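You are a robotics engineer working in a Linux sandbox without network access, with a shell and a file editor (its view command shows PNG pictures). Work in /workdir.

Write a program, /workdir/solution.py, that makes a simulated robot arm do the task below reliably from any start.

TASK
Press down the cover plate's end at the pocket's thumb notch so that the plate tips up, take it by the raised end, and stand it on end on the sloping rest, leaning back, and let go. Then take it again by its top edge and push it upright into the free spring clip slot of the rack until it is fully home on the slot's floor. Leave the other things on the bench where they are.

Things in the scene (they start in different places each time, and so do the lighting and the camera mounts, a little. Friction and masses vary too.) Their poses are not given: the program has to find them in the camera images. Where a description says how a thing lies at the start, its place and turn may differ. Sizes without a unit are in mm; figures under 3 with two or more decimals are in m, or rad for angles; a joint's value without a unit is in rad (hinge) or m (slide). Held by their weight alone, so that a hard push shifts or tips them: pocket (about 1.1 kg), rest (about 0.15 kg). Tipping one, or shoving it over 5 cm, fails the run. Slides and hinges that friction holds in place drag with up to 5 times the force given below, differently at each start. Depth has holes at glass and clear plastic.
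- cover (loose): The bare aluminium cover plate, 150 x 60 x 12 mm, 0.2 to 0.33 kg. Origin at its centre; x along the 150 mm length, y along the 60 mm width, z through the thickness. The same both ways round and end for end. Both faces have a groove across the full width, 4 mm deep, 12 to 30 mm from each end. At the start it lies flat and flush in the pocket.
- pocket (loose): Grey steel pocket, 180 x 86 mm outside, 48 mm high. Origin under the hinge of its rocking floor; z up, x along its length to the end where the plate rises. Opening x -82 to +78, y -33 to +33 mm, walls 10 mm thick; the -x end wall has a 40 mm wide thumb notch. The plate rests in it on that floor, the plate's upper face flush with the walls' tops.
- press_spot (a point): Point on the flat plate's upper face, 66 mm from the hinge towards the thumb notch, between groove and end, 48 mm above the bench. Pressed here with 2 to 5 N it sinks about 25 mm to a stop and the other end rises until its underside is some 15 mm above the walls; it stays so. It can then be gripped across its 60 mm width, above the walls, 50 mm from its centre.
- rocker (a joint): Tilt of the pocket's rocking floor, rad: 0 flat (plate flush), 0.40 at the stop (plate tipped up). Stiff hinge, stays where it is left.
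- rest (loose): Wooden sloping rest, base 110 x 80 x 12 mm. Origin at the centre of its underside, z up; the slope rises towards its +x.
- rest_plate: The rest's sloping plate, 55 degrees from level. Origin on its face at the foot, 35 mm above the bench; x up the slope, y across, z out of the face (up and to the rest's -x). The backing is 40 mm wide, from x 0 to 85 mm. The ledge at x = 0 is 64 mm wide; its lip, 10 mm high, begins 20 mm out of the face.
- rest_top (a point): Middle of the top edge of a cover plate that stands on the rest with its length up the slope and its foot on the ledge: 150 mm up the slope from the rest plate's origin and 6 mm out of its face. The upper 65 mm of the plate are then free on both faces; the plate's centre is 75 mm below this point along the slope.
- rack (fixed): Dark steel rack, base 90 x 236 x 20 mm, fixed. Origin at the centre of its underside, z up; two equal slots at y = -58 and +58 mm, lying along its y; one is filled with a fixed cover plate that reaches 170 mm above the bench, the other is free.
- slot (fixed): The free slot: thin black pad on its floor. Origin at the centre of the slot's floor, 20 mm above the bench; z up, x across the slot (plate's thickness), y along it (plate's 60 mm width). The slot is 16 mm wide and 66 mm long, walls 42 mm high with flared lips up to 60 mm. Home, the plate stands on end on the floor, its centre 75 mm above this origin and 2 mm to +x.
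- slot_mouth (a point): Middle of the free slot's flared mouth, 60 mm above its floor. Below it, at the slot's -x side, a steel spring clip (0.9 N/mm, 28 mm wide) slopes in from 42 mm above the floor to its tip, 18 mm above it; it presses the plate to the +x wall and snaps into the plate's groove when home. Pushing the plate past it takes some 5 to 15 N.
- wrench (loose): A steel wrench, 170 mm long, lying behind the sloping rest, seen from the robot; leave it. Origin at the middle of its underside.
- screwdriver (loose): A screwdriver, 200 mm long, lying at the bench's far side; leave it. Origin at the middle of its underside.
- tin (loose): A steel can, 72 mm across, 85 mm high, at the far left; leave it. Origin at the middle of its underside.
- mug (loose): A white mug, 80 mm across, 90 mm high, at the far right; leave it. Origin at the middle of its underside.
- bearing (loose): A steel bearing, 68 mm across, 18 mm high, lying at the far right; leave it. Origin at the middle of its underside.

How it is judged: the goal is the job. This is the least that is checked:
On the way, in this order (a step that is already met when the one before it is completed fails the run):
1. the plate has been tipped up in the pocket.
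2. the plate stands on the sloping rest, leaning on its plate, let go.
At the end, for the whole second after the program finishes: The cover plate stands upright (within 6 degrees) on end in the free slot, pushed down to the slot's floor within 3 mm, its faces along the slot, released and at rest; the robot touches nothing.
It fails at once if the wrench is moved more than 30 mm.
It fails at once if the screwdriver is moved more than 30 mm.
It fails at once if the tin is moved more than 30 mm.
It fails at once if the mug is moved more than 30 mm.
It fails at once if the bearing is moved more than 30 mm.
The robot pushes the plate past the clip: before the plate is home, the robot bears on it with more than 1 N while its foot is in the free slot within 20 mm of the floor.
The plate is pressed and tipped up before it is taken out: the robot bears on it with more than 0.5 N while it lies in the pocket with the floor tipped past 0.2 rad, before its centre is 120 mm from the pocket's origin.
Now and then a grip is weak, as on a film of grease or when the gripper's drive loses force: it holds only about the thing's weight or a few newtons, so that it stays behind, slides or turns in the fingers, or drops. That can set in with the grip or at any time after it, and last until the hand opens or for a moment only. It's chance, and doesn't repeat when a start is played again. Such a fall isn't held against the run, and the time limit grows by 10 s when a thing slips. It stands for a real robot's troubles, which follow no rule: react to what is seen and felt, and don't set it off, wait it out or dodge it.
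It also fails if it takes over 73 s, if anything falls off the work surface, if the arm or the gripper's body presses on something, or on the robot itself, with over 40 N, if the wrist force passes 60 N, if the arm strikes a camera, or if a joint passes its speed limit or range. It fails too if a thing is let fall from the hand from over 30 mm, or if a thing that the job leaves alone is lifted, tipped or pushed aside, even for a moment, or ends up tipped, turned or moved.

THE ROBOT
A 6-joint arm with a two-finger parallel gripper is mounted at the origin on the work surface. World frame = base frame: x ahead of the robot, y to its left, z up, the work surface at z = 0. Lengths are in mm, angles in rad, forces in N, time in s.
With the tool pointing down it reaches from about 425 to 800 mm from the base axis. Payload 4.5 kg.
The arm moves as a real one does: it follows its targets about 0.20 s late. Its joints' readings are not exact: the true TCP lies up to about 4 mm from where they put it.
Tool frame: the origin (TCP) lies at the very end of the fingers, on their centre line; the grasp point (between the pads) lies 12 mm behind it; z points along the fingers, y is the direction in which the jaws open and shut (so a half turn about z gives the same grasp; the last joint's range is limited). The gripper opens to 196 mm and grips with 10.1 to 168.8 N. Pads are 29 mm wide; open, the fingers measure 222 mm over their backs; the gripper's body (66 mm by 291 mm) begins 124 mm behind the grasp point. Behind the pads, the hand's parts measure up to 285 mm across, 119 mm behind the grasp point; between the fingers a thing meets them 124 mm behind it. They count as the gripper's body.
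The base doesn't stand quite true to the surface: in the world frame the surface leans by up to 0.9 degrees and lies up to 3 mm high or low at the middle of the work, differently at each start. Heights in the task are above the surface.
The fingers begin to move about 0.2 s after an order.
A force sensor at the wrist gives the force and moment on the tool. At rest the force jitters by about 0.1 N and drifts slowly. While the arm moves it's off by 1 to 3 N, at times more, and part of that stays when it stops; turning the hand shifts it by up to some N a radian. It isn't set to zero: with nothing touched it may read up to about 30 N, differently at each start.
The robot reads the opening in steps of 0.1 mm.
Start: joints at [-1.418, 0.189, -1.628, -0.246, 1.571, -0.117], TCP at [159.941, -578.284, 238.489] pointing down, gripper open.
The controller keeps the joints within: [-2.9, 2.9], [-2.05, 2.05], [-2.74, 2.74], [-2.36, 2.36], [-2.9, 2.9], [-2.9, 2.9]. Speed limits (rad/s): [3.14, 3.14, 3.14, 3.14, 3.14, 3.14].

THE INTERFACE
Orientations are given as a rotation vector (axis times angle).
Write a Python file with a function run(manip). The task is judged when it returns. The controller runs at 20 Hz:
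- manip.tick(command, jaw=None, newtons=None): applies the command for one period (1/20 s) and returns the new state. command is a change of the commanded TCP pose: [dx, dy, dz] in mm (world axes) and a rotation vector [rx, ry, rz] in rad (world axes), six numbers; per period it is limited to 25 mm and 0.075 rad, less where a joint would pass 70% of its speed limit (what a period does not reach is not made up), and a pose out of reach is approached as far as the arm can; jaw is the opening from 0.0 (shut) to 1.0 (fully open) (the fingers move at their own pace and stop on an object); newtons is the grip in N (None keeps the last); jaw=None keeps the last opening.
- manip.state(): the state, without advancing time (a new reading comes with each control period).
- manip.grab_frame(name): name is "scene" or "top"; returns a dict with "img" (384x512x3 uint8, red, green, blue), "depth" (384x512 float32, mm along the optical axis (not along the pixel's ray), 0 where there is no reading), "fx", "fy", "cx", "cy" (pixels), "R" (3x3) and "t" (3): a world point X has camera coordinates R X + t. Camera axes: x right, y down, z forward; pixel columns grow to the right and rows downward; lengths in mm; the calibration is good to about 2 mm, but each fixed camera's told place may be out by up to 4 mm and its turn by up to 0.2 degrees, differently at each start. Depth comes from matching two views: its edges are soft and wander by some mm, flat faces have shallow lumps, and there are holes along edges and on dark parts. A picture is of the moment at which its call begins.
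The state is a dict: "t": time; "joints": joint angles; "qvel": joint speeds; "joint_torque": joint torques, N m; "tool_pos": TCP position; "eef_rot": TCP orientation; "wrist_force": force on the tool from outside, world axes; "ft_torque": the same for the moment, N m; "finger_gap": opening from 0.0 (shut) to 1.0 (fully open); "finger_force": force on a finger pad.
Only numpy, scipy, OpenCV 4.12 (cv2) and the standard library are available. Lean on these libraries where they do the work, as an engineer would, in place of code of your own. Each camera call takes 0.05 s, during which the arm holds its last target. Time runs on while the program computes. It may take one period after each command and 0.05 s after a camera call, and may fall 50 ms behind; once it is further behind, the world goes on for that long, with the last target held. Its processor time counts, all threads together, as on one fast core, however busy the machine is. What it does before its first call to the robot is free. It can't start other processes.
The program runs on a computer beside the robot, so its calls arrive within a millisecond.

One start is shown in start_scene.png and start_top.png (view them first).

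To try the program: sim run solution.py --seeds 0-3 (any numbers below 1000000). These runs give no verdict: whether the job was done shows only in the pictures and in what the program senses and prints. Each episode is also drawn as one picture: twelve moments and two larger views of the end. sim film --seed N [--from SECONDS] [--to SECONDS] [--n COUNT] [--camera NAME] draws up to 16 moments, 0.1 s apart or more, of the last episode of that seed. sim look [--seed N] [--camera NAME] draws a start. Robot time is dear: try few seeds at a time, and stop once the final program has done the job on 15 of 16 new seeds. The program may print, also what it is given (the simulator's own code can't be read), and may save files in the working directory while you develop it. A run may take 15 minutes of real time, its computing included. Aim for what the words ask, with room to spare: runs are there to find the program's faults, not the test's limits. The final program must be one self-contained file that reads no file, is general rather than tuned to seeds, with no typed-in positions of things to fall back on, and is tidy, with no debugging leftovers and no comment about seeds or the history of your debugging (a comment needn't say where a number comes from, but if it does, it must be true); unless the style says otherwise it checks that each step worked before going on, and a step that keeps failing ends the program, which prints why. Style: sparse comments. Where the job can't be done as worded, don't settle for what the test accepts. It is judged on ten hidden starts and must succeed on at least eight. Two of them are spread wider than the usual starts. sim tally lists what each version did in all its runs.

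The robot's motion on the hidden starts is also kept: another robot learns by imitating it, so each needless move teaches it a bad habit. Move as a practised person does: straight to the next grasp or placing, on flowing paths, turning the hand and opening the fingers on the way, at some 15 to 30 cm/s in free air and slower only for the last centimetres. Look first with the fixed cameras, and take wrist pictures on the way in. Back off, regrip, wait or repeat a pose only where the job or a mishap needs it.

View /workdir/start_scene.png

View /workdir/start_top.png

```bash
cd /workdir; ls -la; sim --help; sim run --help; sim look --help; sim film --help; nproc; python3 -c "import matplotlib; print(matplotlib.__version__)"
```

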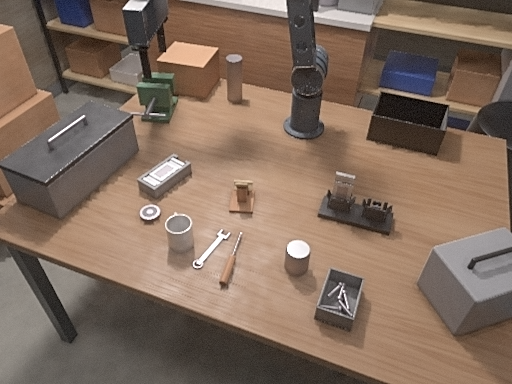

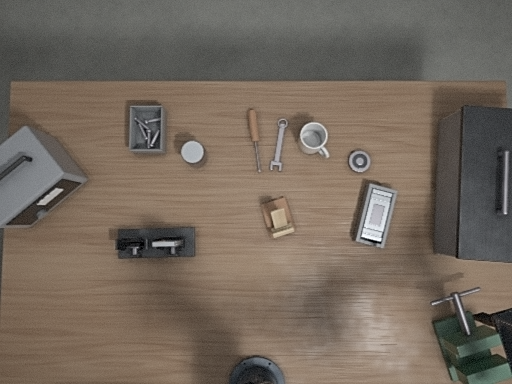

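```text
total 592
drwxr-xr-x  3 agent agent   4096 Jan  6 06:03 .
drwxr-xr-x 23 root  root    4096 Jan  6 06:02 ..
drwxr-xr-x  2 agent agent   4096 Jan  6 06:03 pics
-rw-r--r--  1 agent agent 306514 Jan  1  1970 start_scene.png
-rw-r--r--  1 agent agent 284794 Jan  1  1970 start_top.png
usage: sim [-h] {run,look,film,tally} ...

positional arguments:
  {run,look,film,tally}

options:
  -h, --help            show this help message and exit
usage: sim run [-h] [--seeds SEEDS] [--film] program

positional arguments:
  program

options:
  -h, --help     show this help message and exit
  --seeds SEEDS
  --film
usage: sim look [-h] [--seed SEED] [--camera CAMERA]

options:
  -h, --help       show this help message and exit
  --seed SEED
  --camera CAMERA
usage: sim film [-h] [--seed SEED] [--from START] [--to STOP] [--n N]
                [--camera CAMERA]

options:
  -h, --help       show this help message and exit
  --seed SEED
  --from START
  --to STOP
  --n N
  --camera CAMERA
4
Traceback (most recent call last):
  File "<string>", line 1, in <module>
    import matplotlib; print(matplotlib.__version__)
    ^^^^^^^^^^^^^^^^^
ModuleNotFoundError: No module named 'matplotlib'
```

```bash
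cd /workdir; mkdir -p data; cat > grab.py <<'E'
import pickle, os, numpy as np
def run(manip):
    s=manip.state()
    fr={n:[manip.grab_frame(n) for _ in range(3)] for n in ("top","scene")}
    i=len(os.listdir('data'))
    k="%08d"%(int(abs(fr['top'][0]['t'][0])*1e4)%10**8)
    pickle.dump((s,fr),open(f'data/f_{k}.pkl','wb'))
    print(k,s)
    for n in fr: print({a:b for a,b in fr[n][0].items() if a not in('img','depth')})
E
time sim run grab.py --seeds 0-7; ls data pics
```

```text
seed 0: ran (1.6 s)
  peaks (forces smoothed over 0.04 s; joint_speed as a share of its limit): {'wrist_N': 0.04, 'joint_speed': 0.0}
  printed:
    00040179 {'t': 0.0, 'joints': array([-1.41800866,  0.18927212, -1.62875554, -0.24561764,  1.5708015 ,
           -0.11702441]), 'qvel': array([ 0.00192738, -0.00105739, -0.00378067, -0.00179859, -0.00330264,
           -0.00019517]), 'joint_torque': array([-7.32487016e-02, -3.69280604e+01,  2.93373253e+01, -8.26537590e+00,
           -1.32213392e-02,  7.20293187e-03]), 'tool_pos': array([ 159.87059098, -577.85857542,  237.72487876]), 'eef_rot': array([-2.49914003e+00,  1.90179862e+00,  1.81782314e-03]), 'wrist_force': array([  6.84677415,  13.35315966, -22.37889539]), 'ft_torque': array([ 0.46248823, -0.01967176,  0.13040149]), 'finger_force': 0.0, 'finger_gap': 1.0001984732824427}
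    {'fx': 404.96581034569965, 'fy': 404.96581034569965, 'cx': 255.79107440766023, 'cy': 193.38696091266155, 'R': array([[ 0.01249917, -0.99988411, -0.0086916 ],
           [-0.99529021, -0.01160514, -0.09624307],
           [ 0.09613105,  0.00985362, -0.99531991]]), 't': array([  -4.01794354,  583.93705232, 1217.77119215])}
    {'fx': 429.97871485087256, 'fy': 429.97871485087256, 'cx': 256.73236369962666, 'cy': 193.0274842166496, 'R': array([[-0.33487418,  0.94215906,  0.0139851 ],
           [ 0.64758293,  0.24090285, -0.72291228],
           [-0.68446741, -0.23302814, -0.69079827]]), 't': array([ 190.02669895, -287.74027852, 1807.41538442])}
seed 1: ran (1.6 s)
  peaks (forces smoothed over 0.04 s; joint_speed as a share of its limit): {'wrist_N': 0.04, 'joint_speed': 0.0}
  printed:
    00190285 {'t': 0.0, 'joints': array([-1.4180031 ,  0.18888638, -1.62877135, -0.24562731,  1.57079842,
           -0.11699391]), 'qvel': array([-7.91086686e-04, -2.56037411e-05, -3.67757571e-03, -8.35335319e-06,
            4.20558105e-03,  3.36902657e-03]), 'joint_torque': array([ 4.88696133e-01, -4.27274563e+01,  2.92891109e+01, -8.24099204e+00,
            5.18839688e-02,  1.69505187e-02]), 'tool_pos': array([ 159.87391582, -577.86485094,  237.9484334 ]), 'eef_rot': array([-2.49932801e+00,  1.90199089e+00,  1.39238139e-03]), 'wrist_force': array([  2.04200992, -12.59188002,  -5.76697537]), 'ft_torque': array([ 0.03917682, -0.00842307,  0.04125616]), 'finger_force': 0.0, 'finger_gap': 1.0001984732824427}
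    {'fx': 404.96581034569965, 'fy': 404.96581034569965, 'cx': 255.79107440766023, 'cy': 193.38696091266155, 'R': array([[ 0.01454589, -0.99951745,  0.02744587],
           [-0.99608118, -0.01687983, -0.08681795],
           [ 0.08723934, -0.02607547, -0.99584606]]), 't': array([ -19.02855447,  588.22629844, 1203.64947039])}
    {'fx': 429.97871485087256, 'fy': 429.97871485087256, 'cx': 256.73236369962666, 'cy': 193.0274842166496, 'R': array([[-0.34994411,  0.93669858, -0.01161428],
           [ 0.65484003,  0.23574035, -0.7180606 ],
           [-0.66986839, -0.25888657, -0.69588367]]), 't': array([ 211.28454059, -316.42997781, 1793.99739612])}
seed 2: ran (1.6 s)
  peaks (forces smoothed over 0.04 s; joint_speed as a share of its limit): {'wrist_N': 0.04, 'joint_speed': 0.0}
  printed:
    00299461 {'t': 0.0, 'joints': array([-1.41798015,  0.18928212, -1.62876417, -0.24561875,  1.57079362,
           -0.11698489]), 'qvel': array([-0.00127885, -0.00179128,  0.00237725,  0.00148708,  0.00207567,
           -0.00288265]), 'joint_torque': array([-2.06394817e-01, -3.69109628e+01,  2.93496603e+01, -8.27063737e+00,
           -2.22366416e-02, -1.31633187e-02]), 'tool_pos': array([ 159.88408543, -577.85112171,  237.71463883]), 'eef_rot': array([-2.49912441e+00,  1.90180846e+00,  1.84627977e-03]), 'wrist_force': array([ -0.51018422,  -4.91181363, -19.16821724]), 'ft_torque': array([ 0.08828429, -0.29246515,  0.0734842 ]), 'finger_force': 0.0, 'finger_gap': 1.0001984732824427}
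    {'fx': 404.96581034569965, 'fy': 404.96581034569965, 'cx': 255.79107440766023, 'cy': 193.38696091266155, 'R': array([[ 0.00275176, -0.99917229, -0.04058517],
           [-0.99551787,  0.00109951, -0.0945672 ],
           [ 0.09453355,  0.04066348, -0.99469085]]), 't': array([  29.94619444,  574.32764749, 1197.82940212])}
    {'fx': 429.97871485087256, 'fy': 429.97871485087256, 'cx': 256.73236369962666, 'cy': 193.0274842166496, 'R': array([[-0.36152612,  0.93209002,  0.02251781],
           [ 0.64326215,  0.2668367 , -0.71764335],
           [-0.67491679, -0.24496196, -0.69604667]]), 't': array([ 192.21733525, -284.0554991 , 1785.4591608 ])}
seed 3: ran (1.6 s)
  peaks (forces smoothed over 0.04 s; joint_speed as a share of its limit): {'wrist_N': 0.03, 'joint_speed': 0.0}
  printed:
    00093086 {'t': 0.0, 'joints': array([-1.41798742,  0.18928362, -1.62877438, -0.24561996,  1.57082643,
           -0.11700035]), 'qvel': array([-0.00175681,  0.00196769,  0.00054488,  0.00240203, -0.00086638,
           -0.00205664]), 'joint_torque': array([-5.81625472e-01, -3.72076376e+01,  2.92762412e+01, -8.22555046e+00,
           -5.12690420e-02, -2.65204422e-03]), 'tool_pos': array([ 159.88962442, -577.84706143,  237.70865398]), 'eef_rot': array([-2.49910758e+00,  1.90177954e+00,  1.82233502e-03]), 'wrist_force': array([ 6.26078615, -0.10402681,  0.43066131]), 'ft_torque': array([-0.00969574, -0.07918587,  0.05567306]), 'finger_force': 0.0, 'finger_gap': 1.0001984732824427}
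    {'fx': 404.96581034569965, 'fy': 404.96581034569965, 'cx': 255.79107440766023, 'cy': 193.38696091266155, 'R': array([[ 0.01497783, -0.9998332 , -0.01045208],
           [-0.99738314, -0.01420007, -0.07088879],
           [ 0.07072855,  0.01148649, -0.99742946]]), 't': array([  -9.30864802,  560.9366821 , 1241.10929046])}
    {'fx': 429.97871485087256, 'fy': 429.97871485087256, 'cx': 256.73236369962666, 'cy': 193.0274842166496, 'R': array([[-0.36440546,  0.93122954, -0.00449544],
           [ 0.64663904,  0.24956082, -0.72081714],
           [-0.67012432, -0.26557663, -0.6931107 ]]), 't': array([ 220.79505678, -278.10832837, 1791.62559485])}
seed 4: ran (1.6 s)
  peaks (forces smoothed over 0.04 s; joint_speed as a share of its limit): {'wrist_N': 0.03, 'joint_speed': 0.0}
  printed:
    00081686 {'t': 0.0, 'joints': array([-1.41799939,  0.18888752, -1.6287669 , -0.24561   ,  1.57080269,
           -0.11700107]), 'qvel': array([-0.00049032,  0.00032706, -0.00086174, -0.00110658, -0.00162881,
            0.00101076]), 'joint_torque': array([ 3.75447843e-01, -4.28421380e+01,  2.92561609e+01, -8.23092242e+00,
            5.95131409e-03, -1.00211045e-02]), 'tool_pos': array([ 159.8768234 , -577.86031694,  237.94621343]), 'eef_rot': array([-2.49932815e+00,  1.90196956e+00,  1.40353035e-03]), 'wrist_force': array([-15.49226151,  -1.22401032,  -4.72740814]), 'ft_torque': array([-0.06987467,  0.42748149,  0.12811288]), 'finger_force': 0.0, 'finger_gap': 1.0001984732824427}
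    {'fx': 404.96581034569965, 'fy': 404.96581034569965, 'cx': 255.79107440766023, 'cy': 193.38696091266155, 'R': array([[-2.59536696e-02, -9.99663099e-01,  3.08051489e-04],
           [-9.95918976e-01,  2.58298149e-02, -8.64766660e-02],
           [ 8.64395750e-02, -2.55118114e-03, -9.96253829e-01]]), 't': array([   8.16861681,  601.77413664, 1230.13764392])}
    {'fx': 429.97871485087256, 'fy': 429.97871485087256, 'cx': 256.73236369962666, 'cy': 193.0274842166496, 'R': array([[-0.34937128,  0.9368479 ,  0.01599142],
           [ 0.60793715,  0.23963403, -0.75695968],
           [-0.71298817, -0.2547382 , -0.65326589]]), 't': array([ 194.26951111, -228.99252479, 1826.04302985])}
seed 5: ran (1.6 s)
  peaks (forces smoothed over 0.04 s; joint_speed as a share of its limit): {'wrist_N': 0.03, 'joint_speed': 0.0}
  printed:
    00039722 {'t': 0.0, 'joints': array([-1.41799134,  0.18926933, -1.6280238 , -0.2456323 ,  1.57080958,
           -0.11701528]), 'qvel': array([ 1.12884183e-03,  4.15155299e-03, -1.37637314e-03, -2.78458468e-03,
            1.32534287e-03,  2.07583318e-05]), 'joint_torque': array([-1.34975003e-01, -3.68661024e+01,  3.15112800e+01, -8.27211697e+00,
           -3.49957821e-02,  8.46795088e-03]), 'tool_pos': array([ 159.92771054, -578.14485914,  238.11416577]), 'eef_rot': array([-2.49955746e+00,  1.90210012e+00,  9.62618485e-04]), 'wrist_force': array([  3.13619906, -15.73529731,  -3.04760336]), 'ft_torque': array([-1.07149534, -0.11715943, -0.50397138]), 'finger_force': 0.0, 'finger_gap': 1.0001984732824427}
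    {'fx': 404.96581034569965, 'fy': 404.96581034569965, 'cx': 255.79107440766023, 'cy': 193.38696091266155, 'R': array([[-0.00556013, -0.9999601 , -0.00699155],
           [-0.99629155,  0.00613979, -0.08582222],
           [ 0.08586173,  0.00648844, -0.99628593]]), 't': array([  -3.97227717,  577.02682422, 1234.91580895])}
    {'fx': 429.97871485087256, 'fy': 429.97871485087256, 'cx': 256.73236369962666, 'cy': 193.0274842166496, 'R': array([[-0.35687512,  0.93408505,  0.01119217],
           [ 0.63325334,  0.25071314, -0.73221113],
           [-0.68675349, -0.25422046, -0.68098576]]), 't': array([ 217.94439476, -274.09855949, 1815.7424347 ])}
seed 6: ran (1.6 s)
  peaks (forces smoothed over 0.04 s; joint_speed as a share of its limit): {'wrist_N': 0.03, 'joint_speed': 0.0}
  printed:
    00178268 {'t': 0.0, 'joints': array([-1.41801456,  0.18927124, -1.62877028, -0.24562513,  1.57078307,
           -0.11698698]), 'qvel': array([-0.00217793,  0.00344255, -0.0003767 , -0.00171352, -0.00119483,
            0.00101236]), 'joint_torque': array([ 3.68192308e-01, -3.71266314e+01,  2.92994705e+01, -8.22804461e+00,
            4.31572795e-02,  8.16614005e-03]), 'tool_pos': array([ 159.86087717, -577.85704508,  237.71933348]), 'eef_rot': array([-2.49910586e+00,  1.90185811e+00,  1.84516356e-03]), 'wrist_force': array([-7.05029282, 17.70825645,  1.98726159]), 'ft_torque': array([ 0.55059011,  0.26869758, -0.483491  ]), 'finger_force': 0.0, 'finger_gap': 1.0001984732824427}
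    {'fx': 404.96581034569965, 'fy': 404.96581034569965, 'cx': 255.79107440766023, 'cy': 193.38696091266155, 'R': array([[ 0.01777106, -0.99979965,  0.00921105],
           [-0.99454692, -0.01862306, -0.10261384],
           [ 0.10276482, -0.00733727, -0.99467862]]), 't': array([ -17.82683773,  600.19301179, 1194.30939897])}
    {'fx': 429.97871485087256, 'fy': 429.97871485087256, 'cx': 256.73236369962666, 'cy': 193.0274842166496, 'R': array([[-0.35763533,  0.93369471,  0.01763982],
           [ 0.62944055,  0.25496376, -0.73402866],
           [-0.68985619, -0.25141137, -0.67888936]]), 't': array([ 197.16242747, -274.22177136, 1821.17658349])}
seed 7: ran (1.6 s)
  peaks (forces smoothed over 0.04 s; joint_speed as a share of its limit): {'wrist_N': 0.06, 'joint_speed': 0.0}
  printed:
    00054625 {'t': 0.0, 'joints': array([-1.41800192,  0.18928247, -1.62802652, -0.24563698,  1.57081053,
           -0.11701152]), 'qvel': array([-0.00156716,  0.00024624, -0.00013796,  0.00029431,  0.00321066,
           -0.00256074]), 'joint_torque': array([-3.89563657e-01, -3.68748879e+01,  3.15012939e+01, -8.23993793e+00,
           -5.17024469e-02, -2.54729340e-02]), 'tool_pos': array([ 159.9218987 , -578.14657502,  238.10595965]), 'eef_rot': array([-2.49953709e+00,  1.90211294e+00,  9.74210107e-04]), 'wrist_force': array([  3.70952758, -12.44829292,   1.40145227]), 'ft_torque': array([-0.29048383, -0.10246515, -0.11405402]), 'finger_force': 0.0, 'finger_gap': 1.0001984732824427}
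    {'fx': 404.96581034569965, 'fy': 404.96581034569965, 'cx': 255.79107440766023, 'cy': 193.38696091266155, 'R': array([[ 0.02898031, -0.9992549 , -0.02549101],
           [-0.9926493 , -0.02577216, -0.11825045],
           [ 0.11750538,  0.02873057, -0.99265656]]), 't': array([   5.46257782,  587.28310192, 1196.59120492])}
    {'fx': 429.97871485087256, 'fy': 429.97871485087256, 'cx': 256.73236369962666, 'cy': 193.0274842166496, 'R': array([[-0.33097654,  0.94358715, -0.00989036],
           [ 0.66198467,  0.22470567, -0.71504102],
           [-0.6724811 , -0.24320908, -0.69901253]]), 't': array([ 196.87354744, -303.80005637, 1768.23029763])}
8 run
data:
f_00039722.pkl
f_00040179.pkl
f_00054625.pkl
f_00081686.pkl
f_00093086.pkl
f_00178268.pkl
f_00190285.pkl
f_00299461.pkl

pics:

real	0m27.430s
user	0m0.071s
sys	0m0.025s
```

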